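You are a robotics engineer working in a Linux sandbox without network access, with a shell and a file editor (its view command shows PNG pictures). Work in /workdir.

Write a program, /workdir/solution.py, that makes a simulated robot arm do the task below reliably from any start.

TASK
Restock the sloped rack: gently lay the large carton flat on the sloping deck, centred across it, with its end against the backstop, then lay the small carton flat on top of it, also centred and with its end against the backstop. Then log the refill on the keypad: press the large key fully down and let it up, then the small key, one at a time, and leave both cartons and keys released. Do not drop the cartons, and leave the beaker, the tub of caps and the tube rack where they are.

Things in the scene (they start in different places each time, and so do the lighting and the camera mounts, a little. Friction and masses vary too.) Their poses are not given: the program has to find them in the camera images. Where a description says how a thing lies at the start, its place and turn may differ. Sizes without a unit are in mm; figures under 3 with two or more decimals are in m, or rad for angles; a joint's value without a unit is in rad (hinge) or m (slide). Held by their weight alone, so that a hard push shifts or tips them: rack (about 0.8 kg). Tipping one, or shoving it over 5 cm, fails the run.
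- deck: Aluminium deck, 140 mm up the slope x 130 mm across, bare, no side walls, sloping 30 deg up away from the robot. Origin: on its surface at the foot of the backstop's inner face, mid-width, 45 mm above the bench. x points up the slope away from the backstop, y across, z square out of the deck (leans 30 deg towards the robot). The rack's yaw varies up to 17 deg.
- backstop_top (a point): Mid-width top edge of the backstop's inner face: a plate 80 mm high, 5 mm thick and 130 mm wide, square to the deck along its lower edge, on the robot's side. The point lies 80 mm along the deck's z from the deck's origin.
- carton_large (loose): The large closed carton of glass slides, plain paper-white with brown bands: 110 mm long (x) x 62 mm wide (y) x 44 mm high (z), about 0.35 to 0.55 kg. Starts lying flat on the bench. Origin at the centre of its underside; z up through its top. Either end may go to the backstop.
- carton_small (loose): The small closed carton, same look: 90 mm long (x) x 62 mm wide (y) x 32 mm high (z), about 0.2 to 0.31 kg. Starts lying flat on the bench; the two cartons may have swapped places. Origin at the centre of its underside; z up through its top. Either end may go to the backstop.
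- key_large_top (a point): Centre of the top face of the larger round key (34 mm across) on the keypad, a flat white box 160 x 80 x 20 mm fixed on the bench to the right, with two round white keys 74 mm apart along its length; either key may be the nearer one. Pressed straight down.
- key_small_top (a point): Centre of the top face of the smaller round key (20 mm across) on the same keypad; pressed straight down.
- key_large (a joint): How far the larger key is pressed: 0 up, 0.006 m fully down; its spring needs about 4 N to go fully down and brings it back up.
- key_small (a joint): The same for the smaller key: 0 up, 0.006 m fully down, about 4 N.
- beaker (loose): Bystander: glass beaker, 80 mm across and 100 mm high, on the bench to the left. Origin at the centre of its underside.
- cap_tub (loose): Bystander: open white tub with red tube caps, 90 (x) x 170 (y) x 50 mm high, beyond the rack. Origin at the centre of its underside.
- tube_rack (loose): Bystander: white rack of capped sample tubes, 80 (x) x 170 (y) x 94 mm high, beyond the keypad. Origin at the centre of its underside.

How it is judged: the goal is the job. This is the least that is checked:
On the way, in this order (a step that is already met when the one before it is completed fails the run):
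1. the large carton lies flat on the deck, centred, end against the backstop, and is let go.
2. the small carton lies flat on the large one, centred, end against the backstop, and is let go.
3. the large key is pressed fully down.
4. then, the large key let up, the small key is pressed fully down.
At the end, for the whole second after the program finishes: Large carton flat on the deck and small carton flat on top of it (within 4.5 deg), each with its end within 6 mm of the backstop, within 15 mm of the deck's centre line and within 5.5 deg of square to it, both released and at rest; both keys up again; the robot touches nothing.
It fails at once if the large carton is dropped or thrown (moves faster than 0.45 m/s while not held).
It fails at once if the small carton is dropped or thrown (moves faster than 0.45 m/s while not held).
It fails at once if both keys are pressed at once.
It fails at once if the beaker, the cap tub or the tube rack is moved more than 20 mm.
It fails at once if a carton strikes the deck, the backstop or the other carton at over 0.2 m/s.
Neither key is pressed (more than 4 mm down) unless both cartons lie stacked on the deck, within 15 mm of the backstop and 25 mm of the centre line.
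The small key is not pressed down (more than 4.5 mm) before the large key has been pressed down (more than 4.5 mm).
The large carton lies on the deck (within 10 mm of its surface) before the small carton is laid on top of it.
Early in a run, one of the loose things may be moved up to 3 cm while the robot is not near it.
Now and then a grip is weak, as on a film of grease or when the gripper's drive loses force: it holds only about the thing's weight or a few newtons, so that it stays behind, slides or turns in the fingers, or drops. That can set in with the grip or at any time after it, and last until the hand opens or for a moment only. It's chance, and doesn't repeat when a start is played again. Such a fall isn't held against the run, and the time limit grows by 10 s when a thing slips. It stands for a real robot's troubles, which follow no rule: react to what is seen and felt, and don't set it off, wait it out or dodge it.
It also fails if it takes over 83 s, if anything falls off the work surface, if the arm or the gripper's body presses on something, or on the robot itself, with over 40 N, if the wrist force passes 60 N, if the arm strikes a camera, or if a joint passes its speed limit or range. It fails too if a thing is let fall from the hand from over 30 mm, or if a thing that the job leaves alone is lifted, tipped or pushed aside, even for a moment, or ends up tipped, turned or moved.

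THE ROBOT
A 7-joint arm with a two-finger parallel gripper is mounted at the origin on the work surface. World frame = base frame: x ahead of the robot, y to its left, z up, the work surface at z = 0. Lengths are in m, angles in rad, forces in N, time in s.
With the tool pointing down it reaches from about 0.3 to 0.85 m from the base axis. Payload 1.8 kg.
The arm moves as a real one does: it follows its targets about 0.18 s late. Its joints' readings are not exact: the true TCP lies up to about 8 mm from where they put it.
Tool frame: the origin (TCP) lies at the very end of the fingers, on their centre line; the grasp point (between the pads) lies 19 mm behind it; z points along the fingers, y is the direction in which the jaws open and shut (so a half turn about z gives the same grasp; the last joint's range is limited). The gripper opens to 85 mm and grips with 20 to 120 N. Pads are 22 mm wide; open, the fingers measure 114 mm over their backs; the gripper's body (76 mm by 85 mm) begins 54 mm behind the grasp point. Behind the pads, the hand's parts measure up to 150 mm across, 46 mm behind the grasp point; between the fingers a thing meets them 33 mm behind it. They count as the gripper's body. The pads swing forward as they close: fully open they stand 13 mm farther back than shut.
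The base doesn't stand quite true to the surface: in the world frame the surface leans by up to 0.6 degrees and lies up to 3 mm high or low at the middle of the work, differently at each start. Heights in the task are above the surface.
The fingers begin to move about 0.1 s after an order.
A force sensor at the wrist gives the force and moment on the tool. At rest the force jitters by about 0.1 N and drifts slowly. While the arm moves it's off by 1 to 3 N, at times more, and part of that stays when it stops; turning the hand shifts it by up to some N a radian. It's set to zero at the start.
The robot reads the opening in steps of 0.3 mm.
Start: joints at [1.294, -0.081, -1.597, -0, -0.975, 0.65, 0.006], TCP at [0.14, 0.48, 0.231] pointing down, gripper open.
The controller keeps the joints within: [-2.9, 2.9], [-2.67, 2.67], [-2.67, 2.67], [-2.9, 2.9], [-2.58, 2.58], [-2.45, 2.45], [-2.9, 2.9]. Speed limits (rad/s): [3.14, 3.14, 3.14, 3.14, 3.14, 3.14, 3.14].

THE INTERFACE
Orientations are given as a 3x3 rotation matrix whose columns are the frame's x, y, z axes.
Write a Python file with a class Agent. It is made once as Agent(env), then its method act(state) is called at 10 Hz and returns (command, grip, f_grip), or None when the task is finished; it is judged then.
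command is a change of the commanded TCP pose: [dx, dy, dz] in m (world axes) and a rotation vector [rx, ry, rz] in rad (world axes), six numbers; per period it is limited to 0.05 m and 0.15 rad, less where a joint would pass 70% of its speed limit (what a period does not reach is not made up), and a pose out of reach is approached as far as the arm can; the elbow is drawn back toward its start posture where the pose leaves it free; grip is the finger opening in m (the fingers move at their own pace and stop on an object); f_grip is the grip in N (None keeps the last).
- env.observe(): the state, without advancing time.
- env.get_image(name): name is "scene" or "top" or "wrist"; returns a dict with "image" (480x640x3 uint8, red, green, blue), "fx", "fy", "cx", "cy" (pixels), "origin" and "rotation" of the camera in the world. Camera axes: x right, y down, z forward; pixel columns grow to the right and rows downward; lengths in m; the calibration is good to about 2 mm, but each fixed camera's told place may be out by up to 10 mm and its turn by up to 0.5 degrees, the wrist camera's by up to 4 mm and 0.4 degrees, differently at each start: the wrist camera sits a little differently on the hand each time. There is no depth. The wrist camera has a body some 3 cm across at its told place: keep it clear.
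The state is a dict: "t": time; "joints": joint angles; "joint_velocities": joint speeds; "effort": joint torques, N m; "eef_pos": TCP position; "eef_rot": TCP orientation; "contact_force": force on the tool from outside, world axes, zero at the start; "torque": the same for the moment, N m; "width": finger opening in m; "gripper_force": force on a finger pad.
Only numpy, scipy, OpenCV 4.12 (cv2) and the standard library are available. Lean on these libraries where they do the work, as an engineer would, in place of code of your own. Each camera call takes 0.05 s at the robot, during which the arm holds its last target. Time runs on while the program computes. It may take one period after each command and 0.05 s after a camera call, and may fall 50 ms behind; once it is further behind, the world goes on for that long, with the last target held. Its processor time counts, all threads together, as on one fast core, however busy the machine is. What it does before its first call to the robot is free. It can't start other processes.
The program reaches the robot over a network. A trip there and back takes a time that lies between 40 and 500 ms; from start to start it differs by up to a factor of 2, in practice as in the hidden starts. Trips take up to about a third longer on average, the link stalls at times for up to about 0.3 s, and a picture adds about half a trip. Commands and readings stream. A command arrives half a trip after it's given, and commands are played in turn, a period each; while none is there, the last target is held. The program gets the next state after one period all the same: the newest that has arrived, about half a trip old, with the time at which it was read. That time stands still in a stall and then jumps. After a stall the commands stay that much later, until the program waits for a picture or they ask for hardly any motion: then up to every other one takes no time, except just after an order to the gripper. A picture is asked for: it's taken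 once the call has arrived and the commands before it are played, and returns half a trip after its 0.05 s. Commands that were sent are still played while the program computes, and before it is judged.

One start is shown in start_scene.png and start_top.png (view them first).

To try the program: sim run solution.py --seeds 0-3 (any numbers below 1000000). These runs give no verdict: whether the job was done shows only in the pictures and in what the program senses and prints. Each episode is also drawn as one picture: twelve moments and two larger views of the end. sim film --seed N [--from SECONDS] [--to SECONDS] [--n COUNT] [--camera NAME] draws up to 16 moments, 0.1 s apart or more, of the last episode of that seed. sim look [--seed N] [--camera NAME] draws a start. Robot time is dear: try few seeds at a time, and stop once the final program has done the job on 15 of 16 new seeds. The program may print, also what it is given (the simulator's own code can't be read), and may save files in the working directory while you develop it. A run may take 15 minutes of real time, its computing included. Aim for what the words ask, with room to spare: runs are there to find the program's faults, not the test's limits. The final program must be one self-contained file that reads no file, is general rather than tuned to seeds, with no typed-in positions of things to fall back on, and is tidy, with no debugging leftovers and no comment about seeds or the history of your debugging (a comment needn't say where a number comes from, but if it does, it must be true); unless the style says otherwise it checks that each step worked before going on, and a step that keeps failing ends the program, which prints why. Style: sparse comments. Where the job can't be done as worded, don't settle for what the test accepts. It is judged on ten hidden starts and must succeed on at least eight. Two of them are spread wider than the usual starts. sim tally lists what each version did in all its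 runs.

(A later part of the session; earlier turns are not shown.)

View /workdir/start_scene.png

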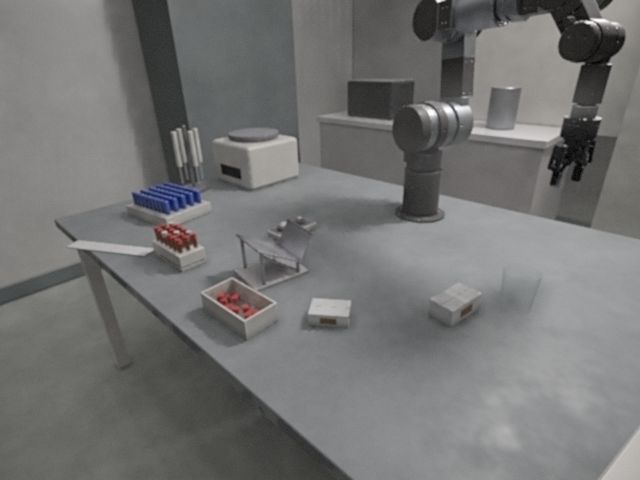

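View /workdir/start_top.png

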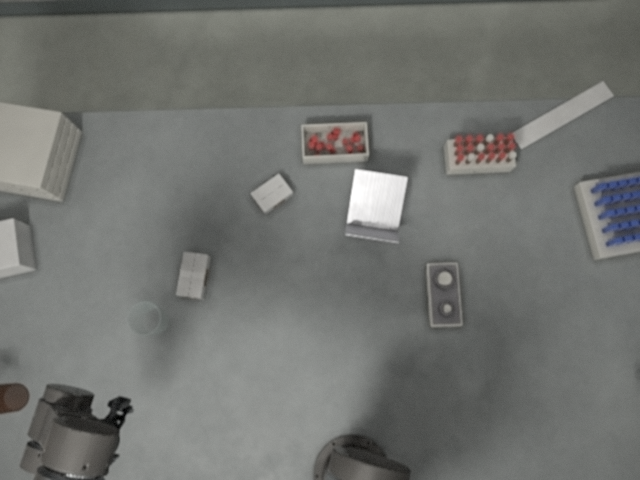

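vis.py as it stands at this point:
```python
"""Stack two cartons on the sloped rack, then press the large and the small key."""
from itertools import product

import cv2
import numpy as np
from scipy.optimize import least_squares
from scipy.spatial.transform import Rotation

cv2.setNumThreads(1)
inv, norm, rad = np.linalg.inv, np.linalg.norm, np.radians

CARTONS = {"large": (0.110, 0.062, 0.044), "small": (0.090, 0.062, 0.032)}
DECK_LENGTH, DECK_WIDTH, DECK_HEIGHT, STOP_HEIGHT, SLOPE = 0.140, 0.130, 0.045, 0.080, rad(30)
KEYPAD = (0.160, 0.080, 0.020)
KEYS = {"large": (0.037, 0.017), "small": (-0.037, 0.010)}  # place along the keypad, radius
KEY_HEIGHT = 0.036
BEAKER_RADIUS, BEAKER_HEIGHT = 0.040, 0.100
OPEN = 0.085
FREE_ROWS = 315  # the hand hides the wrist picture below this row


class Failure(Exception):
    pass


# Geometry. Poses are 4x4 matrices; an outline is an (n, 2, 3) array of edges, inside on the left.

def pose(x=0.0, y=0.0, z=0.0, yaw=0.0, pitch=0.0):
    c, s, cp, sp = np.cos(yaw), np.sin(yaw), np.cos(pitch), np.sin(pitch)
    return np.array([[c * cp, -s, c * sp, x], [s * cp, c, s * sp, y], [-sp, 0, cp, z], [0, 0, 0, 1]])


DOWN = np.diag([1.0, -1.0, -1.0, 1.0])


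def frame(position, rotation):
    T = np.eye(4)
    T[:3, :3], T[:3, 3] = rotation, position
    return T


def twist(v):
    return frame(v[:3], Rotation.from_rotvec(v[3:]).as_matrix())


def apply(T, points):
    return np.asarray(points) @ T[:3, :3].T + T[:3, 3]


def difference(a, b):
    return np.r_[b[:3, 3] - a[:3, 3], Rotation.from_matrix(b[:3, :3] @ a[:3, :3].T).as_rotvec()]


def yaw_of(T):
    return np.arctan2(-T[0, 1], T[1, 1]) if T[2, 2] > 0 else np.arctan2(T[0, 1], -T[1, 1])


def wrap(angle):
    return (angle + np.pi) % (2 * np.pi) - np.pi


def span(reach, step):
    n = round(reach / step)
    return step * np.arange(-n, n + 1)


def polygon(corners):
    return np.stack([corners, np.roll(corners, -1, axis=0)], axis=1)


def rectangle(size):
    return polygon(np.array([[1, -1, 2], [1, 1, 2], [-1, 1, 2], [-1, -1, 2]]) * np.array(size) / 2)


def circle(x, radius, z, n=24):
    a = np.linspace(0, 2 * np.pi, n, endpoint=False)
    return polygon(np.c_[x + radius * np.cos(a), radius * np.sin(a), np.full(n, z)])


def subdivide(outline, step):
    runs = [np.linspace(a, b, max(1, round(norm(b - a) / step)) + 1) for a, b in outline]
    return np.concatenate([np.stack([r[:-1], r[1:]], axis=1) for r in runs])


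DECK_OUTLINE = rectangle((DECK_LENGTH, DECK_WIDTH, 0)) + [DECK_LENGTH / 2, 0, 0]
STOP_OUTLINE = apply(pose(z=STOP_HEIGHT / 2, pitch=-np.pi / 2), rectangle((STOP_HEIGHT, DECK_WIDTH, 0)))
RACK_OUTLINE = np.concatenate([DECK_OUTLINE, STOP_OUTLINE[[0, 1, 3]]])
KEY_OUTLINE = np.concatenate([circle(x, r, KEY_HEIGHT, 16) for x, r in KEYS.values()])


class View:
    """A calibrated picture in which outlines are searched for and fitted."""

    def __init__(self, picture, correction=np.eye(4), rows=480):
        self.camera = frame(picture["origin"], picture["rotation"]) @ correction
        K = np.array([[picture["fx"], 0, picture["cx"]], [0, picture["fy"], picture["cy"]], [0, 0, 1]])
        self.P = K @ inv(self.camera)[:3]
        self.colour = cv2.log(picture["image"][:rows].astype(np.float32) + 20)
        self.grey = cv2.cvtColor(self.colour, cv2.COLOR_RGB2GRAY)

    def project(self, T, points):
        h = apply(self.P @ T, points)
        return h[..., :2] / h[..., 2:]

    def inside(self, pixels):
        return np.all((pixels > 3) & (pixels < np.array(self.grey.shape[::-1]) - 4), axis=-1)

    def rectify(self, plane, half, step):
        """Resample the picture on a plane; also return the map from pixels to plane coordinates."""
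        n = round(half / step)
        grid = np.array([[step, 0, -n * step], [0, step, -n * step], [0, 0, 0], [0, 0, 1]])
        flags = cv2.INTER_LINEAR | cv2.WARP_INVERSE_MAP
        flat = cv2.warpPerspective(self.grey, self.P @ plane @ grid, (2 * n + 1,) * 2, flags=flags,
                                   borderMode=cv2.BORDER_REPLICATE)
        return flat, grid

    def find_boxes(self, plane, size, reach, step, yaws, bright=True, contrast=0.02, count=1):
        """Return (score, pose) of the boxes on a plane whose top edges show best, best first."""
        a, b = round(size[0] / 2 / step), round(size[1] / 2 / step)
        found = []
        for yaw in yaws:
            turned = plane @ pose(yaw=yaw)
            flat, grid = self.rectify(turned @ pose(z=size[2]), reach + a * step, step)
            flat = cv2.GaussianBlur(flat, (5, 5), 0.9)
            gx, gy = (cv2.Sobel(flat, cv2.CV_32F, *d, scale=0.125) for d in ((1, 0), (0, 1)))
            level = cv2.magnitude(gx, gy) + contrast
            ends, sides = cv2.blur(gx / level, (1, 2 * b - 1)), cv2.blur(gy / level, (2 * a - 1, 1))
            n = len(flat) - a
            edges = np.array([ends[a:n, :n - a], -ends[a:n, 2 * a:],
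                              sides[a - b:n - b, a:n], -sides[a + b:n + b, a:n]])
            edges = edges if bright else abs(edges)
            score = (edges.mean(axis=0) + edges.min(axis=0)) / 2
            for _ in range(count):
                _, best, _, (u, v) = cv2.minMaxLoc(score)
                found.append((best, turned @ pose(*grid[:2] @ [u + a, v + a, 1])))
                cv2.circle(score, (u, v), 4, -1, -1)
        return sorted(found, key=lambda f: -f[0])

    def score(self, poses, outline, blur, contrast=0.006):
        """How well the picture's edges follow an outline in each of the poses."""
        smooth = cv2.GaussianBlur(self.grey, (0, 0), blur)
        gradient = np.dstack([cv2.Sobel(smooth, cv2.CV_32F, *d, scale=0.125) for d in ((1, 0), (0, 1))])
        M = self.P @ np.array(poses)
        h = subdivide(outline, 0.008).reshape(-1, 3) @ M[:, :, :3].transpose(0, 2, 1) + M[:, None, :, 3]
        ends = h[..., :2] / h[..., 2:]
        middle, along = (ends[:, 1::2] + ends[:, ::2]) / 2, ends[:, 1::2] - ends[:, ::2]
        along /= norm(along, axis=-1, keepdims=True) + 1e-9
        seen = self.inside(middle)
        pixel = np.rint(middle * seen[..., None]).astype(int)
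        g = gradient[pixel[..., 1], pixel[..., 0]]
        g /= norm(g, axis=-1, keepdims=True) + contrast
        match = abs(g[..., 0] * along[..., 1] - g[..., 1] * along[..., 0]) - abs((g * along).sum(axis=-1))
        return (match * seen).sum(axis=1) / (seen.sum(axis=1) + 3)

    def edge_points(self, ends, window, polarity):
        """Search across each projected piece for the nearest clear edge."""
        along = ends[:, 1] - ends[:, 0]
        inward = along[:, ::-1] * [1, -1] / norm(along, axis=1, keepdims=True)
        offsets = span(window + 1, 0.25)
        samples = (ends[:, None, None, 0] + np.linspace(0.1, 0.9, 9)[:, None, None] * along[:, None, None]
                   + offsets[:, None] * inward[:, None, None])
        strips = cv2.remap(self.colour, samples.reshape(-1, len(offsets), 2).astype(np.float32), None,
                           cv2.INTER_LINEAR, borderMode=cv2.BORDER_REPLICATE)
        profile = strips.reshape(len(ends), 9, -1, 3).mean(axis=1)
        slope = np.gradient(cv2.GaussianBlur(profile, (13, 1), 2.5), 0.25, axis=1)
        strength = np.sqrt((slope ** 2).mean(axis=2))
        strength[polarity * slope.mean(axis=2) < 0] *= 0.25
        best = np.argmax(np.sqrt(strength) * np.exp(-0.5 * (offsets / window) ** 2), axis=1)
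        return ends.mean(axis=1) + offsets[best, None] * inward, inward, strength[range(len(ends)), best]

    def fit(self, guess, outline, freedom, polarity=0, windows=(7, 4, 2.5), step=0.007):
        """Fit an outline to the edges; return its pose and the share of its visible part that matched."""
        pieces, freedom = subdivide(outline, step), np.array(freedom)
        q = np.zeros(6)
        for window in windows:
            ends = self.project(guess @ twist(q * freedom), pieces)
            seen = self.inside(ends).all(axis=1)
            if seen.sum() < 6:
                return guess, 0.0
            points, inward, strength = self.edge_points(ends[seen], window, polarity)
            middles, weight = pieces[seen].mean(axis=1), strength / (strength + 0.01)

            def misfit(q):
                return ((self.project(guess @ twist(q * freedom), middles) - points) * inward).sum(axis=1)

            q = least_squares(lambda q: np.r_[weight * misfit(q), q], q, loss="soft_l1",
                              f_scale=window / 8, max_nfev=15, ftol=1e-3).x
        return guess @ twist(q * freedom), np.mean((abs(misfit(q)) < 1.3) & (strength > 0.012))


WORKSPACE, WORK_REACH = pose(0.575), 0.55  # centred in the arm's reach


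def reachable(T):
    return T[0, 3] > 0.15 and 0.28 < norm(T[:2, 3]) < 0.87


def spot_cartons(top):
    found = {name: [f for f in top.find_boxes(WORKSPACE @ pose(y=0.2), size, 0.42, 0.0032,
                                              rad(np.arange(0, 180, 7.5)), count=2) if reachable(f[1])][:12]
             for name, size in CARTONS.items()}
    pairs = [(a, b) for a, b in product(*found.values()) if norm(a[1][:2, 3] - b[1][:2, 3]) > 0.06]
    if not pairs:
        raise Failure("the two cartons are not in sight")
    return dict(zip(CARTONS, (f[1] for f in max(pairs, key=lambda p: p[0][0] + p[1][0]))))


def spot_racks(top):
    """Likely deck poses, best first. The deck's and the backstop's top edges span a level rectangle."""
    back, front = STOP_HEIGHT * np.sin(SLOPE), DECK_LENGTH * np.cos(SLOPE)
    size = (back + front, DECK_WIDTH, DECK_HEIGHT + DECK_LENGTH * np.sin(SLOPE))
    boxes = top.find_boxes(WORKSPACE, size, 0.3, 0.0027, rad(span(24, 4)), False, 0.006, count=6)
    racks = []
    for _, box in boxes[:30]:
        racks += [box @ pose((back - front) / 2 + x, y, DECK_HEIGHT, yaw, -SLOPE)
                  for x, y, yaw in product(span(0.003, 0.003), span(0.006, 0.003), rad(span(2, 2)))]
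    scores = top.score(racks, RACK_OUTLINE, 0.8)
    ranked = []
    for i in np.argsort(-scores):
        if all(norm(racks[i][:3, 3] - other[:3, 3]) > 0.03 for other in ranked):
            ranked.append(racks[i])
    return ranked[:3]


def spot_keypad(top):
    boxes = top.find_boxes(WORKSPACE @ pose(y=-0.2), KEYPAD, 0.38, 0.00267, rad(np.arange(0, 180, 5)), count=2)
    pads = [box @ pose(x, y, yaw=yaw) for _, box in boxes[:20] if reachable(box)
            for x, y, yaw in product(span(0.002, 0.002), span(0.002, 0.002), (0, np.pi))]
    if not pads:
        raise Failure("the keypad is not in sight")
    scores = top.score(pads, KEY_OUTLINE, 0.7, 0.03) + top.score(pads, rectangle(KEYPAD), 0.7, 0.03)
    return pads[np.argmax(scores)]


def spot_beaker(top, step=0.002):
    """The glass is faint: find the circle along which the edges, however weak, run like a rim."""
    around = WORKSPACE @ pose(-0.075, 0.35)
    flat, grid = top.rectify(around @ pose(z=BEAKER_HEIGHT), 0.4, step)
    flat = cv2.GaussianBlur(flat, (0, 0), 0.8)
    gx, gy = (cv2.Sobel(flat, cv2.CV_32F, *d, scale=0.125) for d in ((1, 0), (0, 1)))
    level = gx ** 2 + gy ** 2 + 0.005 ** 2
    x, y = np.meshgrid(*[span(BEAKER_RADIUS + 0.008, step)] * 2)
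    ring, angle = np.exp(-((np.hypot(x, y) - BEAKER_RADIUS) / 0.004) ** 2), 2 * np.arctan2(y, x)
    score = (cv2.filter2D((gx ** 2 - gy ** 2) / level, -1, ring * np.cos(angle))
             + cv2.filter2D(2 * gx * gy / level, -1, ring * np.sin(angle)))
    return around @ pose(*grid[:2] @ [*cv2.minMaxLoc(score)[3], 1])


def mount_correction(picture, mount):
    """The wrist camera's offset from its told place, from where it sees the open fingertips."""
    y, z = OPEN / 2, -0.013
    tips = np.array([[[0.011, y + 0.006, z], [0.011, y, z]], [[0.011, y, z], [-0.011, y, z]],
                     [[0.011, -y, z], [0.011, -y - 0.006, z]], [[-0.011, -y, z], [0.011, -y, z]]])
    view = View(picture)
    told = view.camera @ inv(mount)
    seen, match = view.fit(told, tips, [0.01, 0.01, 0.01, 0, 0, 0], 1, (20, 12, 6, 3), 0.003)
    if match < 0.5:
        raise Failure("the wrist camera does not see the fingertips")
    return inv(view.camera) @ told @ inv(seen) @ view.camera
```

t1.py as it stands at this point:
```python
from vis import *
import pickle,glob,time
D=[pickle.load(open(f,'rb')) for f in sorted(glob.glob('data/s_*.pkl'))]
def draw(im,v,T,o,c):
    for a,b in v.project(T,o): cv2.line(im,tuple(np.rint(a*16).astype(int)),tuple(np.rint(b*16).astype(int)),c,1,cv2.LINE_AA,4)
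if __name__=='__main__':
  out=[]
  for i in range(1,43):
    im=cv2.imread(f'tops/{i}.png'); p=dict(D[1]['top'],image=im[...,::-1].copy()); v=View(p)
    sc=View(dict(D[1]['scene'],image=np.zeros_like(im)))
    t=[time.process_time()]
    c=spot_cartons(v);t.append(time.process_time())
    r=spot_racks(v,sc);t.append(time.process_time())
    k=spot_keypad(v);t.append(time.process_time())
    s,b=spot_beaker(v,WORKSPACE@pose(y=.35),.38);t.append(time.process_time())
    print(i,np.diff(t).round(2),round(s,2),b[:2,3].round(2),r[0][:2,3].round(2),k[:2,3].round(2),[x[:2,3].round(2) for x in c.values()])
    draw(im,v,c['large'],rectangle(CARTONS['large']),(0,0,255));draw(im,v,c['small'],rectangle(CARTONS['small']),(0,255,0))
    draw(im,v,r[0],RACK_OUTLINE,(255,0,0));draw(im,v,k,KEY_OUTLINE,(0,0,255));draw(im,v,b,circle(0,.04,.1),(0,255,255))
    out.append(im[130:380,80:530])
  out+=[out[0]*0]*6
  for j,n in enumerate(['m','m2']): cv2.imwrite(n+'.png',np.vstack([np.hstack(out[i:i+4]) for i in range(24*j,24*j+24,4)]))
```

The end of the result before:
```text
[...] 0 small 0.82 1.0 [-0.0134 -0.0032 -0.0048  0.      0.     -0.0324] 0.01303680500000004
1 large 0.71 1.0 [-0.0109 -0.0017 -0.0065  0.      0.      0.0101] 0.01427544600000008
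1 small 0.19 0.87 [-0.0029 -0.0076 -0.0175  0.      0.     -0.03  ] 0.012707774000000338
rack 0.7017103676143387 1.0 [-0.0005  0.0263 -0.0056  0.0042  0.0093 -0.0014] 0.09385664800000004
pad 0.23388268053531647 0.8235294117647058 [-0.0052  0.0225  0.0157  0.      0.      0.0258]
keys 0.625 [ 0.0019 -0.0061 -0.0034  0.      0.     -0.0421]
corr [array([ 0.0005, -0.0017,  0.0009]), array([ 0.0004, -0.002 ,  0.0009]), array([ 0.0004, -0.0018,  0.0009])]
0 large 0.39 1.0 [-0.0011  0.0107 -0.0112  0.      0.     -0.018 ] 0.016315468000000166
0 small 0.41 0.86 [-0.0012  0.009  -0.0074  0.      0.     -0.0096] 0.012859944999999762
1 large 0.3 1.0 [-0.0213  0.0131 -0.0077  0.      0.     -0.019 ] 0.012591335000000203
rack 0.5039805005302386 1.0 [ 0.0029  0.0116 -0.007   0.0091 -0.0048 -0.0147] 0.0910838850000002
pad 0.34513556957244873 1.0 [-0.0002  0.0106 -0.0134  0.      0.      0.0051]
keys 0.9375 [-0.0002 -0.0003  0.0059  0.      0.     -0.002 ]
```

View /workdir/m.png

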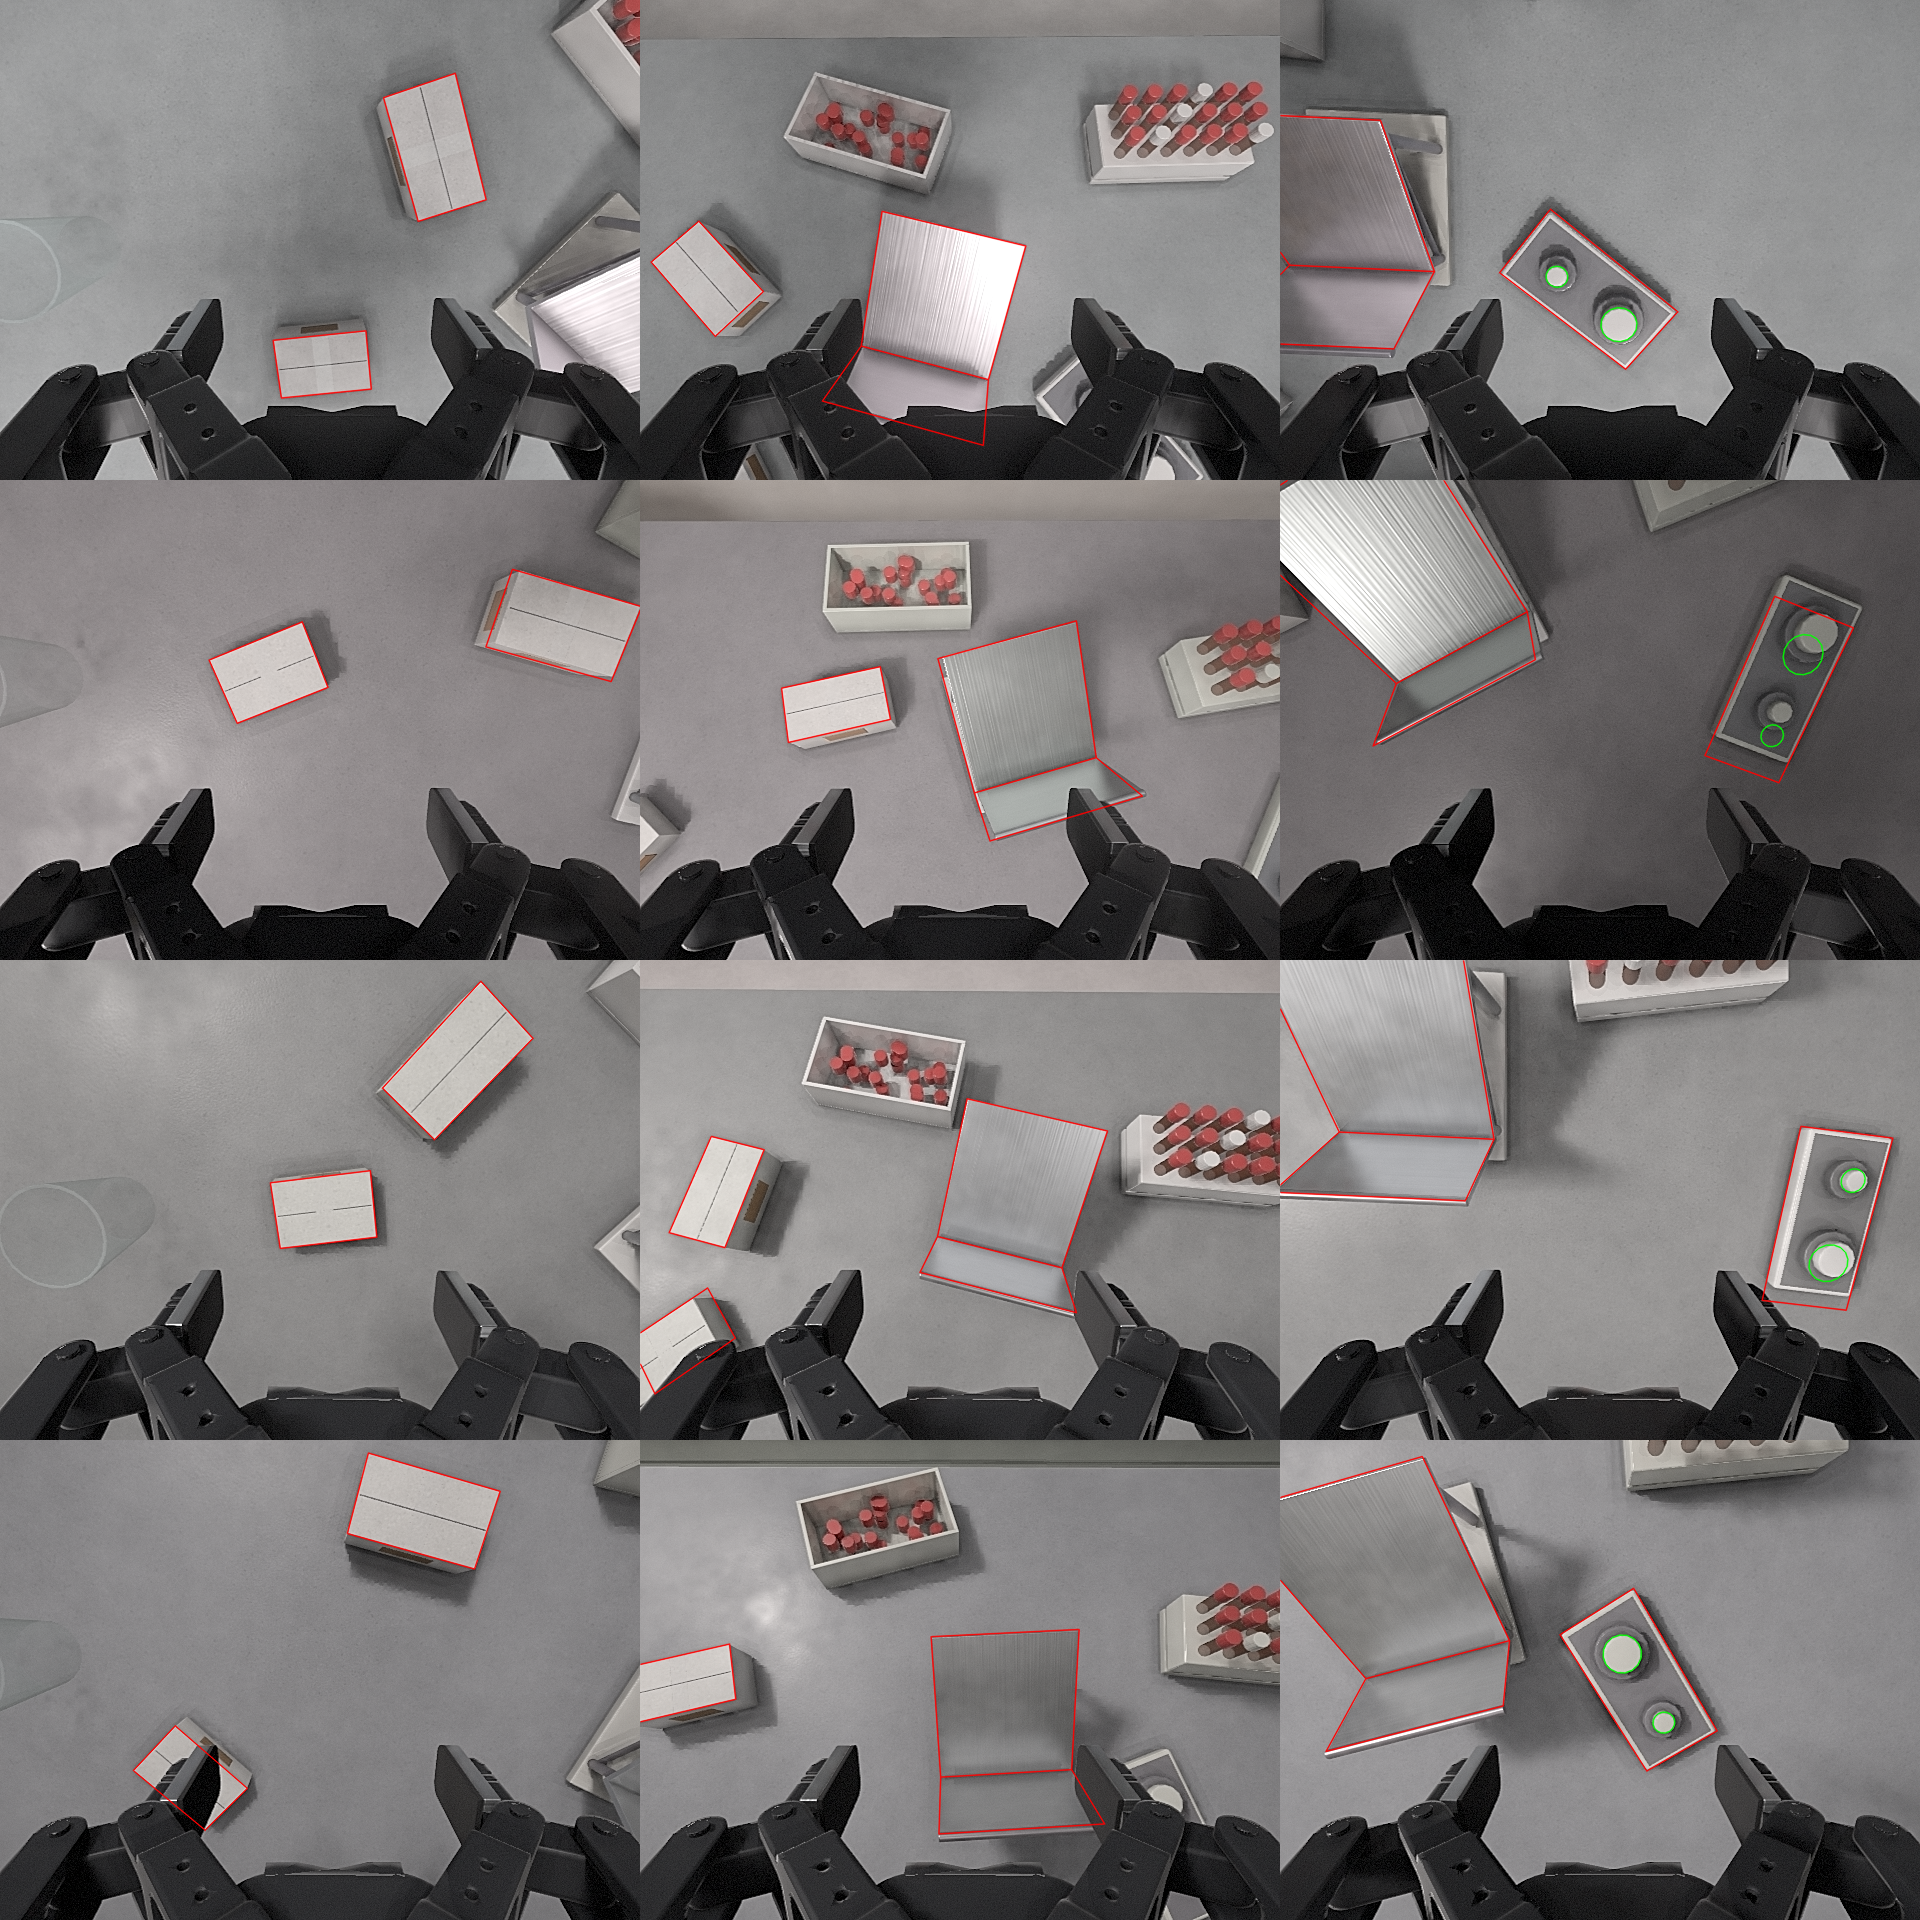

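```bash
cd /workdir; python3 - <<'E'
s=open('vis.py').read()
i=s.index("def spot_beaker"); j=s.index("def mount_correction")
s=s[:i]+'''def spot_beaker(top, step=0.002):
    """The glass is faint: find a thin bright ring along which the edges, however weak, run round."""
    around = WORKSPACE @ pose(-0.075, 0.4)
    flat, grid = top.rectify(around @ pose(z=BEAKER_HEIGHT), 0.35, step)
    flat = cv2.GaussianBlur(flat, (0, 0), 0.8)
    x, y = np.meshgrid(*[span(BEAKER_RADIUS + 0.01, step)] * 2)
    d, angle = (np.hypot(x, y) - BEAKER_RADIUS + 0.001) / 0.0032, 2 * np.arctan2(y, x)
    ring = np.exp(-d ** 2 / 2)

    def match(image, template, method=cv2.TM_CCORR):
        return cv2.matchTemplate(image, template.astype(np.float32), method)

    ridge = np.tanh((flat - cv2.GaussianBlur(flat, (0, 0), 1.8)) / 0.01)
    gx, gy = gradients(flat)
    level = (gx ** 2 + gy ** 2 + 0.005 ** 2) * float(ring.sum())
    round_ = match((gx ** 2 - gy ** 2) / level, ring * np.cos(angle)) + match(2 * gx * gy / level, ring * np.sin(angle))
    score = round_ + match(ridge, (1 - d ** 2) * ring, cv2.TM_CCOEFF_NORMED)
    return around @ pose(*grid[:2] @ [*np.add(cv2.minMaxLoc(score)[3], len(ring) // 2), 1])


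def spot_trays(top):
    """The cap tub and the tube rack, each found around its patch of red."""
    red = (top.colour[..., 0] - top.colour[..., 1:].max(axis=2) > 0.4).astype(np.uint8)
    _, _, stats, centres = cv2.connectedComponentsWithStats(cv2.dilate(red, np.ones((9, 9), np.uint8)))
    places = []
    for i in 1 + np.argsort(-stats[1:, cv2.CC_STAT_AREA]):
        h = np.linalg.solve((top.P @ pose(z=0.05))[:, [0, 1, 3]], [*centres[i], 1])
        if norm(h[:2] / h[2] - WORKSPACE[:2, 3]) < 0.65:
            places.append(h[:2] / h[2])
    return {name: top.find_boxes(pose(*place), (*TRAYS[name][:2], 0.05), 0.03, 0.0025, rad(span(45, 3)))[0][1]
            for name, place in zip(TRAYS, sorted(places[:2], key=lambda p: -p[1]))}


'''+s[j:]
s=s.replace("KEY_HEIGHT = 0.036\n","KEY_HEIGHT = 0.040\nTRAYS = {\"tub\": (0.090, 0.170, 0.050), \"tubes\": (0.080, 0.170, 0.094)}\n")
s=s.replace("gx, gy = (cv2.Sobel(flat, cv2.CV_32F, *d, scale=0.125) for d in ((1, 0), (0, 1)))","gx, gy = gradients(flat)")
s=s.replace("""        smooth = cv2.GaussianBlur(self.grey, (0, 0), blur)
        gradient = np.dstack([cv2.Sobel(smooth, cv2.CV_32F, *d, scale=0.125) for d in ((1, 0), (0, 1))])
""","""        gradient = np.dstack(gradients(cv2.GaussianBlur(self.grey, (0, 0), blur)))
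""")
s=s.replace("class View:","""def gradients(image):
    return [cv2.Sobel(image, cv2.CV_32F, *order, scale=0.125) for order in ((1, 0), (0, 1))]


class View:""")
s=s.replace("""        return guess @ twist(q * freedom), np.mean((abs(misfit(q)) < 1.3) & (strength > 0.012))
""","""        fitted = guess @ twist(q * freedom)
        points, inward, strength = self.edge_points(self.project(fitted, pieces[seen]), 7, polarity)
        return fitted, np.mean((abs(misfit(q)) < 1.3) & (strength > 0.012))
""")
s=s.replace("WORKSPACE, WORK_REACH = pose(0.575), 0.55  # centred in the arm's reach","WORKSPACE = pose(0.575)  # the middle of the arm's reach")
open('vis.py','w').write(s)
E
cat > ctl.py <<'E'


def measure_carton(view, guess, size, reach, turn, bright=True):
    """The pose of a carton lying near the guess and in its plane, or None."""
    step = 0.001 if reach < 0.07 else 0.002
    found = [f for z in span(0.01, 0.01) for f in view.find_boxes(
        guess @ pose(z=z), size, reach, step, rad(span(turn, 3000 * step)), bright, 0.01)[:2]]
    fits = [view.fit(T, rectangle(size), [0.02, 0.02, 0.02, 0.003, 0.003, 0.2], int(bright))
            for _, T in sorted(found, key=lambda f: -f[0])[:3]]
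    carton, match = max(fits, key=lambda f: f[1])
    return carton if match > 0.65 else None


def measure_held(view, guess, size):
    """The pose of a carton between the pads, where it can only have slid or pitched, or None."""
    outline, freedom = rectangle(size), [0.01, 0.003, 0.01, 0.001, 0.02, 0.01]
    carton, match = view.fit(guess, outline, freedom, 0, (12, 6, 3), 0.003)
    if match < 0.8:
        poses = [guess @ pose(x, 0, z, 0, pitch)
                 for x, z, pitch in product(span(0.024, 0.002), span(0.02, 0.002) - 0.012, rad(span(42, 3)))]
        best = np.argsort(-view.score(poses, outline, 3))[:4]
        fits = [view.fit(poses[i], outline, freedom, step=0.003) for i in best]
        other, other_match = max(fits, key=lambda f: f[1])
        if other_match > match + 0.15:
            carton, match = other, other_match
    return carton if match > 0.55 else None


def measure_deck(view, guess):
    level = guess @ pose(pitch=SLOPE)
    poses = [level @ pose(x, y, 0, yaw, -SLOPE)
             for x, y, yaw in product(span(0.036, 0.004), span(0.036, 0.004), rad(span(6, 3)))]
    poses = [T @ pose(z=z) for T in poses for z in span(0.012, 0.012)]
    best = np.argsort(-view.score(poses, DECK_OUTLINE, 3, 0.004))[:4]
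    fits = [view.fit(poses[i], DECK_OUTLINE, [0.02, 0.02, 0.02, 0.01, 0.004, 0.1]) for i in best]
    deck, match = max(fits, key=lambda f: f[1])
    return deck if match > 0.6 else None


def measure_keys(view, guess):
    """The keypad's pose, fitted to its two keys, or None."""
    fits = []
    for turn in (0, np.pi):
        poses = [guess @ pose(x, y, 0, turn + yaw)
                 for x, y, yaw in product(span(0.04, 0.002), span(0.04, 0.002), rad(span(4, 4)))]
        best = poses[np.argmax(view.score(poses, KEY_OUTLINE, 2, 0.03))]
        fits.append(view.fit(best, KEY_OUTLINE, [0.02, 0.02, 0.02, 0, 0, 0.2], 1))
        if fits[-1][1] > 0.85:
            break
    keypad, match = max(fits, key=lambda f: f[1])
    return keypad if match > 0.65 else None


# Paths and clearance

def coordinates(tool):
    """Position, yaw, pitch, roll; the yaw is unwrapped about the middle of the last joint's range."""
    yaw, pitch, roll = Rotation.from_matrix((tool @ DOWN)[:3, :3]).as_euler("ZYX")
    bearing = np.arctan2(tool[1, 3], tool[0, 3])
    return np.r_[tool[:3, 3], bearing + wrap(yaw - bearing), pitch, roll]


def wrist_turn(tool):
    return abs(coordinates(tool)[3] - np.arctan2(tool[1, 3], tool[0, 3]))


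def trajectory(waypoints, speed):
    """One tool pose per period through the waypoints, with ramps and rounded corners."""
    q = np.array([coordinates(T) for T in waypoints])
    legs = np.diff(q, axis=0)
    times = np.r_[0, np.cumsum(np.maximum(norm(legs[:, :3], axis=1) / speed, norm(legs[:, 3:], axis=1) / TURN_SPEED) + 1e-6)]
    ticks = np.linspace(0, times[-1], int(np.ceil(times[-1] / PERIOD)) + 1)
    window = np.hanning(8 if speed > 0.15 else 5)[1:-1]
    path = np.array([np.convolve(np.pad(np.interp(ticks, times, c), len(window) - 1, "edge"),
                                 window / window.sum(), "valid") for c in q.T]).T
    return [frame(p[:3], Rotation.from_euler("ZYX", p[3:]).as_matrix()) @ DOWN for p in path[1:]]


def hand_boxes(width):
    """Centre and half size, in the tool frame, of the fingers, linkage, body and camera."""
    return [((0, 0, -0.028), (0.012, width / 2 + 0.0145, 0.022)),
            ((0, 0, -0.08), (0.02, 0.064 + 0.011 * width / OPEN, 0.03)),
            ((0, 0, -0.15), (0.038, 0.043, 0.077)),
            ((0.075, 0, -0.141), (0.02, 0.02, 0.02))]


def clearance(poses, boxes, points):
    local = np.concatenate([apply(inv(T), points) for T in poses])
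    local = local[norm(local, axis=1) < 0.25]
    gaps = [abs(local - centre) - half for centre, half in boxes]
    return min((norm(np.maximum(g, 0), axis=1) + np.minimum(g.max(axis=1), 0)).min(initial=1) for g in gaps)


def wall_points(T, outline):
    rim = subdivide(outline, 0.008)[:, 0]
    return apply(T, np.concatenate([rim * [1, 1, share] for share in (1, 0.7, 0.4)]))


def raised(T, height):
    return pose(z=max(height - T[2, 3], 0)) @ T


def viewpoint(T, distance):
    """The tool pose that shows T's origin in the free part of the wrist picture."""
    return T @ pose(0.11 * distance - 0.075, 0, distance - 0.141) @ DOWN


class Agent:
    def __init__(self, env):
        self.env = env
        self.opening = OPEN
        self.holding = False
        self.steps = self.job()

    def act(self, state):
        self.state = state
        try:
            command = next(self.steps)
        except StopIteration:
            return None
        return command, self.opening, GRIP_FORCE

    def job(self):
        try:
            yield from self.survey()
            for name in CARTONS:
                yield from self.retry(f"stocking the {name} carton", self.stock, name)
            yield from self.retry("finding the keys", self.find_keys)
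            for name in KEYS:
                yield from self.retry(f"pressing the {name} key", self.press, name)
            yield from self.move(pose(z=0.04) @ self.target)
            print("Restocked and logged.")
        except Failure as failure:
            print(f"Stopped: {failure}.")

    def retry(self, what, step, *arguments):
        for _ in range(ATTEMPTS):
            try:
                return (yield from step(*arguments))
            except Failure as failure:
                reason = failure
                print(f"{self.state['t']:.1f} s, {what}: {reason}")
        raise Failure(f"{what} keeps failing: {reason}")

    # Sensing and motion

    @property
    def tool(self):
        return frame(self.state["eef_pos"], self.state["eef_rot"])

    @property
    def force(self):
        return np.array(self.state["contact_force"])

    def look(self):
        """A wrist view and the tool pose it was taken from."""
        view = View(self.env.get_image("wrist"), self.correction, FREE_ROWS)
        return view, view.camera @ inv(self.mount @ self.correction)

    def wait(self, periods):
        for _ in range(periods):
            yield np.zeros(6)

    def step(self, target):
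        command, self.target = difference(self.target, target), target
        yield command

    def settle(self):
        start = self.state["t"]
        for _ in range(20):
            yield from self.wait(1)
            if self.state["t"] > start + 0.25 and np.abs(self.state["joint_velocities"]).max() < 0.02:
                break

    def move(self, *waypoints, speed=FAST, settle=True):
        """Follow the waypoints; back off on a bump and stop if the carton is lost."""
        rest, passed = self.force, [self.target]
        for target in trajectory([self.target, *waypoints], speed):
            yield from self.step(target)
            if norm(self.force - rest) > BUMP_FORCE:
                for back in passed[:-8:-1]:
                    yield from self.step(back)
                yield from self.settle()
                raise Failure("the hand bumped into something")
            self.check_hold()
            passed.append(target)
        if settle:
            yield from self.settle()
            error = difference(self.tool, self.target)
            if norm(error[:3]) > 0.004 or norm(error[3:]) > 0.02:
                self.target = self.tool
                yield from self.move(waypoints[-1], speed=SLOW, settle=False)
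                yield from self.settle()

    def check_hold(self):
        if self.holding and self.state["width"] < 0.055:
            raise Failure("the carton slipped out of the fingers")

    def touch(self, direction, limit, threshold, speed=0.005):
        """Creep on until the force resists; return the tool pose at which it did, or None."""
        rest = self.force
        for i in range(round(limit / speed / PERIOD) + 3):
            yield from self.step(pose(*direction * speed * PERIOD) @ self.target)
            self.check_hold()
            if (rest - self.force) @ direction > threshold:
                return self.tool
        return None

    def set_fingers(self, opening):
        self.opening = opening
        start = last = self.state
        for _ in range(25):
            yield from self.wait(1)
            now = self.state
            if now["t"] > max(last["t"], start["t"] + 0.45) and abs(now["width"] - last["width"]) < 0.0004:
                break
            last = now

    # The scene

    def survey(self):
        top = View(self.env.get_image("top"))
        self.things = {**spot_cartons(top), **spot_trays(top), "beaker": spot_beaker(top), "keypad": spot_keypad(top)}
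        racks = spot_racks(top)
        yield from self.settle()
        picture = self.env.get_image("wrist")
        self.home = self.target = self.tool
        self.mount = inv(self.tool) @ frame(picture["origin"], picture["rotation"])
        self.correction = mount_correction(picture, self.mount)
        for guess, distance in product(racks, (0.26, 0.22)):
            yield from self.move(viewpoint(guess @ pose(DECK_LENGTH / 2), distance))
            self.deck = measure_deck(self.look()[0], guess)
            if self.deck is not None:
                self.top_error = pose(*difference(guess, self.deck)[:3])
                self.things = {name: self.top_error @ T for name, T in self.things.items()}
                return
        raise Failure("the rack is not in sight")

    def obstacles(self, without=None):
        outlines = {name: rectangle(size) for name, size in {**CARTONS, **TRAYS}.items()}
        outlines["beaker"] = circle(0, BEAKER_RADIUS + 0.003, BEAKER_HEIGHT)
        points = [wall_points(T, outlines[name]) for name, T in self.things.items() if name in outlines and name != without]
        return np.concatenate([*points, wall_points(np.eye(4), apply(self.deck, RACK_OUTLINE))])

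    def travel(self, goal):
        """Take the empty hand to the goal, as low as the things on the way allow."""
        points, boxes = self.obstacles(), hand_boxes(OPEN)
        for height in (0, 0.16, 0.21):
            route = [raised(self.target, height), raised(goal, height), goal]
            if clearance(trajectory([self.target, *route], FAST), boxes, points) > 0.025:
                break
        yield from self.move(*route)

    # Cartons

    def seat(self, name):
        return self.deck @ pose(CARTONS[name][0] / 2, 0, CARTONS["large"][2] if name == "small" else 0)

    def on_rack(self, carton):
        x, y, _ = apply(inv(self.deck @ pose(pitch=SLOPE)), carton[:3, 3])
        return -0.04 < x < 0.13 and abs(y) < DECK_WIDTH / 2 + 0.005

    def seated(self, name):
        x, y, z, *turn = difference(np.eye(4), inv(self.seat(name)) @ self.things[name])
        return abs(x) < 0.0035 and abs(y) < 0.009 and abs(z) < 0.008 and norm(turn) < rad(3.5)

    def stock(self, name):
        yield from self.find_carton(name)
        if not self.seated(name):
            try:
                yield from self.pick(name)
                yield from self.carry(name)
                yield from self.lay(name)
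            except Failure:
                yield from self.let_go(name)
                raise
            yield from self.find_carton(name)
            if not self.seated(name):
                raise Failure("the carton is not seated")

    def find_carton(self, name):
        """Look for the carton where it was last, then around there, then with the top camera."""
        size, last, carton = CARTONS[name], self.things[name], None
        if self.on_rack(last):
            carton = yield from self.find_on_rack(name)
        if carton is None:
            carton = yield from self.find_on_bench(size, last)
        if carton is None and not self.on_rack(last):
            carton = yield from self.find_on_rack(name)
        if carton is None:
            yield from self.travel(self.home)
            boxes = View(self.env.get_image("top")).find_boxes(WORKSPACE, size, 0.6, 0.0032, rad(span(90, 7.5)))
            guess = next((T for _, T in boxes if reachable(T) and not self.on_rack(T)), last)
            carton = yield from self.find_on_bench(size, self.top_error @ guess)
        if carton is None:
            raise Failure("the carton is nowhere to be seen lying flat")
        self.things[name] = carton

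    def find_on_rack(self, name):
        size, seat = CARTONS[name], self.seat(name)
        yield from self.travel(viewpoint(seat @ pose(0.01, 0, size[2]), 0.215))
        view = self.look()[0]
        self.track_deck(view)
        return (T if (T := measure_carton(view, seat, size, 0.01, 3, False)) is not None
                else measure_carton(view, seat, size, 0.065, 45, False))

    def find_on_bench(self, size, guess):
        carton = None
        for _ in range(2):
            level = pose(*guess[:2, 3], self.top_error[2, 3], np.arctan2(-guess[0, 1], guess[1, 1]))
            yield from self.travel(min((viewpoint(level @ pose(z=0.04, yaw=turn), 0.26) for turn in (0, np.pi)),
                                       key=lambda T: abs(coordinates(T)[3])))
            view = self.look()[0]
            carton = measure_carton(view, level, size, 0.05, 12)
            if carton is None:
                carton = measure_carton(view, level, size, 0.14, 90)
            if carton is None or norm(difference(level, carton)[:2]) < 0.02:
                break
            guess = carton
        return carton

    def plan_grasp(self, name):
        """Grasp square on at the middle, or towards one end if a neighbour is in the hand's way."""
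        carton, points = self.things[name], self.obstacles(name)
        if self.on_rack(carton):
            return carton, pose(z=0.003) @ DOWN
        options = []
        for turn, shift, lean in product((0, np.pi), (0, 0.01, 0.02), rad([0, 15, 30])):
            turned = carton @ pose(yaw=turn)
            grasp = pose(shift, 0, 0.022 + 0.012 * lean, 0, lean) @ pose(z=-0.019) @ DOWN
            tool = turned @ grasp
            if wrist_turn(tool) < 2.6:
                room = clearance([pose(z=z) @ tool for z in (0, 0.03)], hand_boxes(APPROACH_OPENING), points)
                cost = 0.1 * shift + 0.006 * lean + 0.001 * abs(coordinates(tool)[3]) - min(room, 0.01)
                options.append((cost, turned, grasp))
        return min(options, key=lambda option: option[0])[1:]

    def pick(self, name):
        carton, grasp = self.plan_grasp(name)
        self.things[name], self.held, self.opening = carton, inv(grasp), APPROACH_OPENING
        above = carton @ pose(z=0.07 if self.on_rack(carton) else 0.115) @ grasp
        yield from self.move(above, carton @ pose(z=0.05) @ grasp, speed=CARRY, settle=False)
        yield from self.move(carton @ grasp, speed=SLOW)
        yield from self.set_fingers(0)
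        self.holding = True
        if not 0.057 < self.state["width"] < 0.066:
            raise Failure("the fingers did not close on the carton")
        self.track_held(name)
        yield from self.move(pose(z=0.012) @ self.target, speed=SLOW)
        if self.track_held(name):
            raise Failure("the carton slides in the fingers")

    def track_held(self, name):
        """Update the carton's pose in the hand; tell whether it has shifted."""
        self.check_hold()
        self.view, tool = self.look()
        carton = measure_held(self.view, tool @ self.held, CARTONS[name])
        if carton is None:
            raise Failure("the carton is not seen in the fingers")
        change, self.held = difference(tool @ self.held, carton), inv(tool) @ carton
        return norm(change[:3]) > 0.003 or norm(change[3:]) > rad(4)

    def track_deck(self, view):
        deck, match = view.fit(self.deck, DECK_OUTLINE[[0, 1, 3]], [0.004, 0.004, 0.001, 0, 0, 0.005], 0, (9, 5, 2.5))
        if match > 0.55:
            self.deck = deck

    def plan_carry(self, name, routes):
        """The first of the routes, given as carton poses, that has room; else the roomiest."""
        size, points = np.array(CARTONS[name]), self.obstacles(name)
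        options = []
        for route in routes:
            waypoints = [T @ inv(self.held) for T in route]
            path = trajectory(waypoints, CARRY)
            room = min(clearance(path, hand_boxes(size[1]), points),
                       clearance([T @ self.held for T in path], [((0, 0, size[2] / 2), size / 2)], points))
            options.append((room, waypoints))
            if room > 0.015:
                break
        return max(options, key=lambda option: option[0])[1]

    def carry(self, name):
        carton, seat = self.things[name], self.seat(name)
        if not self.on_rack(carton):
            side = np.sign(apply(inv(seat), carton[:3, 3])[1])
            beside, over = seat @ pose(0.018, side * 0.125, 0.02), seat @ pose(0.03, 0, 0.05)
            routes = [[raised(carton, h), beside] for h in (0.04, 0.065, 0.09)]
            routes += [[raised(carton, h), raised(end, h), end] for h, end in ((0.09, beside), (0.13, beside), (0.17, over))]
            lift, *rest = self.plan_carry(name, routes)
            yield from self.move(lift, speed=0.15, settle=False)
            yield from self.move(*rest, speed=CARRY)
            self.track_held(name)
            if self.on_rack(self.target @ self.held) is False:
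                yield from self.move(beside @ inv(self.held), speed=SLOW, settle=False)
        yield from self.move(seat @ pose(0.014, 0, 0.015) @ inv(self.held), speed=CARRY)

    def lay(self, name):
        for gap in (0.003,):
            self.track_held(name)
            self.track_deck(self.view)
            self.target = self.tool
            yield from self.move(self.seat(name) @ pose(gap, 0, gap) @ inv(self.held), speed=0.04)
        self.track_held(name)
        self.track_deck(self.view)
        for axis, threshold in ((0, 1.5), (2, 2.5)):
            yield from self.wait(1)
            offset = self.target @ inv(self.tool)
            contact = yield from self.touch(-self.deck[:3, axis], 0.01, threshold)
            if contact is None:
                raise Failure("the carton did not meet the rack")
            yield from self.step(pose(*self.deck[:3, axis] * (self.deck[:3, axis] @ difference(self.target, offset @ contact)[:3])) @ self.target)
            yield from self.settle()
        yield from self.release(name)

    def release(self, name):
        self.things[name], self.holding = self.tool @ self.held, False
        yield from self.set_fingers(APPROACH_OPENING)
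        up = self.deck[:3, 2] if self.on_rack(self.things[name]) else np.array([0, 0, 1])
        yield from self.move(pose(*up * 0.07) @ self.target, speed=0.15, settle=False)

    def let_go(self, name):
        yield from self.settle()
        if self.holding:
            if self.state["width"] > 0.055:
                yield from self.touch(np.array([0, 0, -1]), 0.2, 2, 0.02)
            yield from self.release(name)

    # Keys

    def key_pose(self, name, yaw):
        return pose(*apply(self.things["keypad"], [KEYS[name][0], 0, KEY_HEIGHT]), yaw) @ DOWN

    def find_keys(self):
        points, keypad = self.obstacles(), self.things["keypad"]

        def cost(yaw):
            poses = [pose(z=z) @ self.key_pose(name, yaw) for name in KEYS for z in (-0.006, 0.03)]
            return 0.003 * abs(yaw) - min(clearance(poses, hand_boxes(0), points), 0.025)

        self.key_yaw = min(rad(span(90, 15)), key=cost)
        yield from self.travel(viewpoint(pose(*keypad[:3, 3], self.key_yaw) @ pose(z=KEY_HEIGHT), 0.24))
        keypad = measure_keys(self.look()[0], keypad)
        if keypad is None:
            raise Failure("the keys are not in sight")
        self.things["keypad"] = keypad

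    def press(self, name):
        key, down = self.key_pose(name, self.key_yaw), np.array([0, 0, -1])
        self.opening = 0
        yield from self.move(pose(z=0.025) @ key, pose(z=0.006) @ key, speed=0.12)
        contact = yield from self.touch(down, 0.025, 8, 0.008)
        yield from self.wait(3)
        yield from self.move(pose(z=0.025) @ key, speed=SLOW, settle=False)
        if contact is None:
            raise Failure("the key was not felt")
E
python3 - <<'E'
s=open('/workdir/vis.py').read()
s=s.replace("OPEN = 0.085\n","""OPEN, APPROACH_OPENING, GRIP_FORCE = 0.085, 0.075, 80
PERIOD, FAST, CARRY, SLOW, TURN_SPEED = 0.1, 0.35, 0.22, 0.08, 1.2
BUMP_FORCE, ATTEMPTS = 22, 4
""")
i=s.index("def yaw_of");j=s.index("def wrap")
s=s[:i]+s[j:]
open('/workdir/vis.py','w').write(s)
E
cat > hooks.py <<'E'

import pickle as _pk, sys as _sys
np.set_printoptions(precision=1,suppress=True,linewidth=200)
_L={'log':[],'pics':[],'fits':[]}
_vi=View.__init__
def _init(s,p,*a,**k):
    _vi(s,p,*a,**k); s.idx=len(_L['pics']); _L['pics'].append((p,s.P,s.camera,_L['log'][-1][0]['t'] if _L['log'] else 0))
View.__init__=_init
_vf=View.fit
def _fit(s,g,o,*a,**k):
    r=_vf(s,g,o,*a,**k); _L['fits'].append((s.idx,_sys._getframe(1).f_code.co_name,g,o,r[0],r[1])); return r
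View.fit=_fit
_A=Agent
def _mm(a,b):
    d=difference(np.eye(4),inv(a)@b); return np.r_[d[:3]*1000,np.degrees(d[3:])]
class Agent(_A):
    def act(s,st):
        r=_A.act(s,st)
        g=s.steps;n=[]
        while g is not None and hasattr(g,'gi_code'): n.append(g.gi_code.co_name); g=g.gi_yieldfrom
        _L['log'].append((st,r,getattr(s,'target',None),'/'.join(n[1:])))
        if r is None or (st['t']>80 and not _L.get('d')) or (len(_L['log'])%100==0):
            if st['t']>80:_L['d']=1
            key='%d'%(int(_L['pics'][0][0]['image'][::4,::4].sum())%100000)
            _pk.dump(_L,open('data/r_%s.pkl'%key,'wb'))
            if r is None or len(_L['log'])==100: print('log',key)
        return r
    def seated(s,n):
        if s.on_rack(s.things[n]): print('%.1f'%s.state['t'],'seat',n,_mm(s.seat(n),s.things[n]),'deck',_mm(s.deck0,s.deck))
        return _A.seated(s,n)
    def track_held(s,n):
        h=s.held; r=_A.track_held(s,n); d=_mm(h,s.held)
        if VERBOSE or abs(d).max()>2.5: print('%.1f'%s.state['t'],' held',d,'F',s.force,round(s.state['gripper_force']),round(s.state['width'],4))
        return r
    def survey(s):
        yield from _A.survey(s); s.deck0=s.deck; print('corr',s.correction[:3,3]*1000,'top',s.top_error[:3,3]*1000)
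    def plan_grasp(s,n):
        c,g=_A.plan_grasp(s,n)[:2]; room=clearance([c@g],hand_boxes(APPROACH_OPENING),s.obstacles(n))
        if room<.015 or abs(g[0,3])>1e-4 or abs(g[0,2])>.01: print('grasp',n,_mm(np.eye(4),g@DOWN),'room %.1f'%(room*1000))
        return c,g
    def touch(s,d,*a,**k):
        t=s.tool; r=yield from _A.touch(s,d,*a,**k)
        print('%.1f'%s.state['t'],' touch',None if r is None else round(difference(t,s.tool)[:3]@d*1000,1),end=';'); return r
E
cat > mk.sh <<'E'
cat vis.py ctl.py > solution.py; (cat solution.py; echo "VERBOSE=${1:-0}"; cat hooks.py) > dev.py
E
cat > show.py <<'E'
import sys,pickle,cv2,numpy as np
from vis import *
np.set_printoptions(precision=1,suppress=True,linewidth=200)
L=pickle.load(open(f'data/r_{sys.argv[1]}.pkl','rb'))
if len(sys.argv)>2:
    for st,r,T,n in L['log']:
        if float(sys.argv[2])<=st['t']<=float(sys.argv[3]) and T is not None:
            print('%.2f'%st['t'],st['eef_pos']*1000,(T[:3,3]-st['eef_pos'])*1000,'F',st['contact_force'],'v%.3f'%abs(st['joint_velocities']).max(),'w%.1f g%.0f'%(st['width']*1000,st['gripper_force']),n.replace('retry/','').replace('stock/',''))
else:
    out=[]
    for i,(p,P,c,t) in enumerate(L['pics']):
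        im=p['image'][...,::-1].copy(); best={}
        for f in L['fits']:
            if f[0]==i and f[5]>=best.get(f[1],[0]*6)[5]: best[f[1]]=f
        for f in best.values():
            h=apply(P@f[4],f[3])
            for a,b in h[...,:2]/h[...,2:]: cv2.line(im,tuple(np.rint(a*16).astype(int)),tuple(np.rint(b*16).astype(int)),(0,0,255),1,cv2.LINE_AA,4)
        cv2.putText(im,'%d t%.1f '%(i,t)+' '.join('%s %.2f'%(k[-6:],f[5]) for k,f in best.items()),(5,470),0,.7,(0,255,255),2)
        out.append(cv2.resize(im,(480,360),interpolation=cv2.INTER_AREA))
    out+=[out[0]*0]*(-len(out)%4)
    cv2.imwrite('m.png',np.vstack([np.hstack(out[i:i+4]) for i in range(0,len(out),4)]))
E
sh mk.sh 1; cat > t3.py <<'E'
from t1 import *
out=[]
for i in range(1,43):
    im=cv2.imread(f'tops/{i}.png'); v=View(dict(D[1]['top'],image=im[...,::-1].copy()))
    print(spot_beaker(v)[:2,3].round(2),[T[:2,3].round(2) for T in spot_trays(v).values()])
E
python3 t3.py | paste - - ; sim run dev.py --seeds 1
```

```text
seed 1: stopped at 0.11 s: the program stopped with an error, or used up its computing time (0.11 s)
  peaks (forces smoothed over 0.04 s; joint_speed as a share of its limit): {'wrist_N': 0.88, 'joint_speed': 0.01}
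  printed:
    Traceback (most recent call last):
      File "/workdir/dev.py", line 756, in act
        r=_A.act(s,st)
      File "/workdir/dev.py", line 400, in act
        command = next(self.steps)
      File "/workdir/dev.py", line 407, in job
        yield from self.survey()
      File "/workdir/dev.py", line 774, in survey
        yield from _A.survey(s); s.deck0=s.deck; print('corr',s.correction[:3,3]*1000,'top',s.top_error[:3,3]*1000)
        ^^^^^^^^^^^^^^^^^^^^^^^
      File "/workdir/dev.py", line 505, in survey
        self.things = {**spot_cartons(top), **spot_trays(top), "beaker": spot_beaker(top), "keypad": spot_keypad(top)}
                                              ~~~~~~~~~~^^^^^
      File "/workdir/dev.py", line 268, in spot_trays
        return {name: top.find_boxes(pose(*place), (*TRAYS[name][:2], 0.05), 0.03, 0.0025, rad(span(45, 3)))[0][1]
                      ~~~~~~~~~~~~~~^^^^^^^^^^^^^^^^^^^^^^^^^^^^^^^^^^^^^^^^^^^^^^^^^^^^^^^^^^^^^^^^^^^^^^^^
      File "/workdir/dev.py", line 132, in find_boxes
        edges = np.array([ends[a:n, :n - a], -ends[a:n, 2 * a:],
    ValueError: setting an array element with a sequence. The requested array has an inhomogeneous shape after 1 dimensions. The detected shape was (4,) + inhomogeneous part.
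1 run
Traceback (most recent call last):
  File "/workdir/t3.py", line 5, in <module>
    print(spot_beaker(v)[:2,3].round(2),[T[:2,3].round(2) for T in spot_trays(v).values()])
                                                                   ~~~~~~~~~~^^^
  File "/workdir/vis.py", line 268, in spot_trays
    return {name: top.find_boxes(pose(*place), (*TRAYS[name][:2], 0.05), 0.03, 0.0025, rad(span(45, 3)))[0][1]
                  ~~~~~~~~~~~~~~^^^^^^^^^^^^^^^^^^^^^^^^^^^^^^^^^^^^^^^^^^^^^^^^^^^^^^^^^^^^^^^^^^^^^^^^
  File "/workdir/vis.py", line 132, in find_boxes
    edges = np.array([ends[a:n, :n - a], -ends[a:n, 2 * a:],
ValueError: setting an array element with a sequence. The requested array has an inhomogeneous shape after 1 dimensions. The detected shape was (4,) + inhomogeneous part.
```

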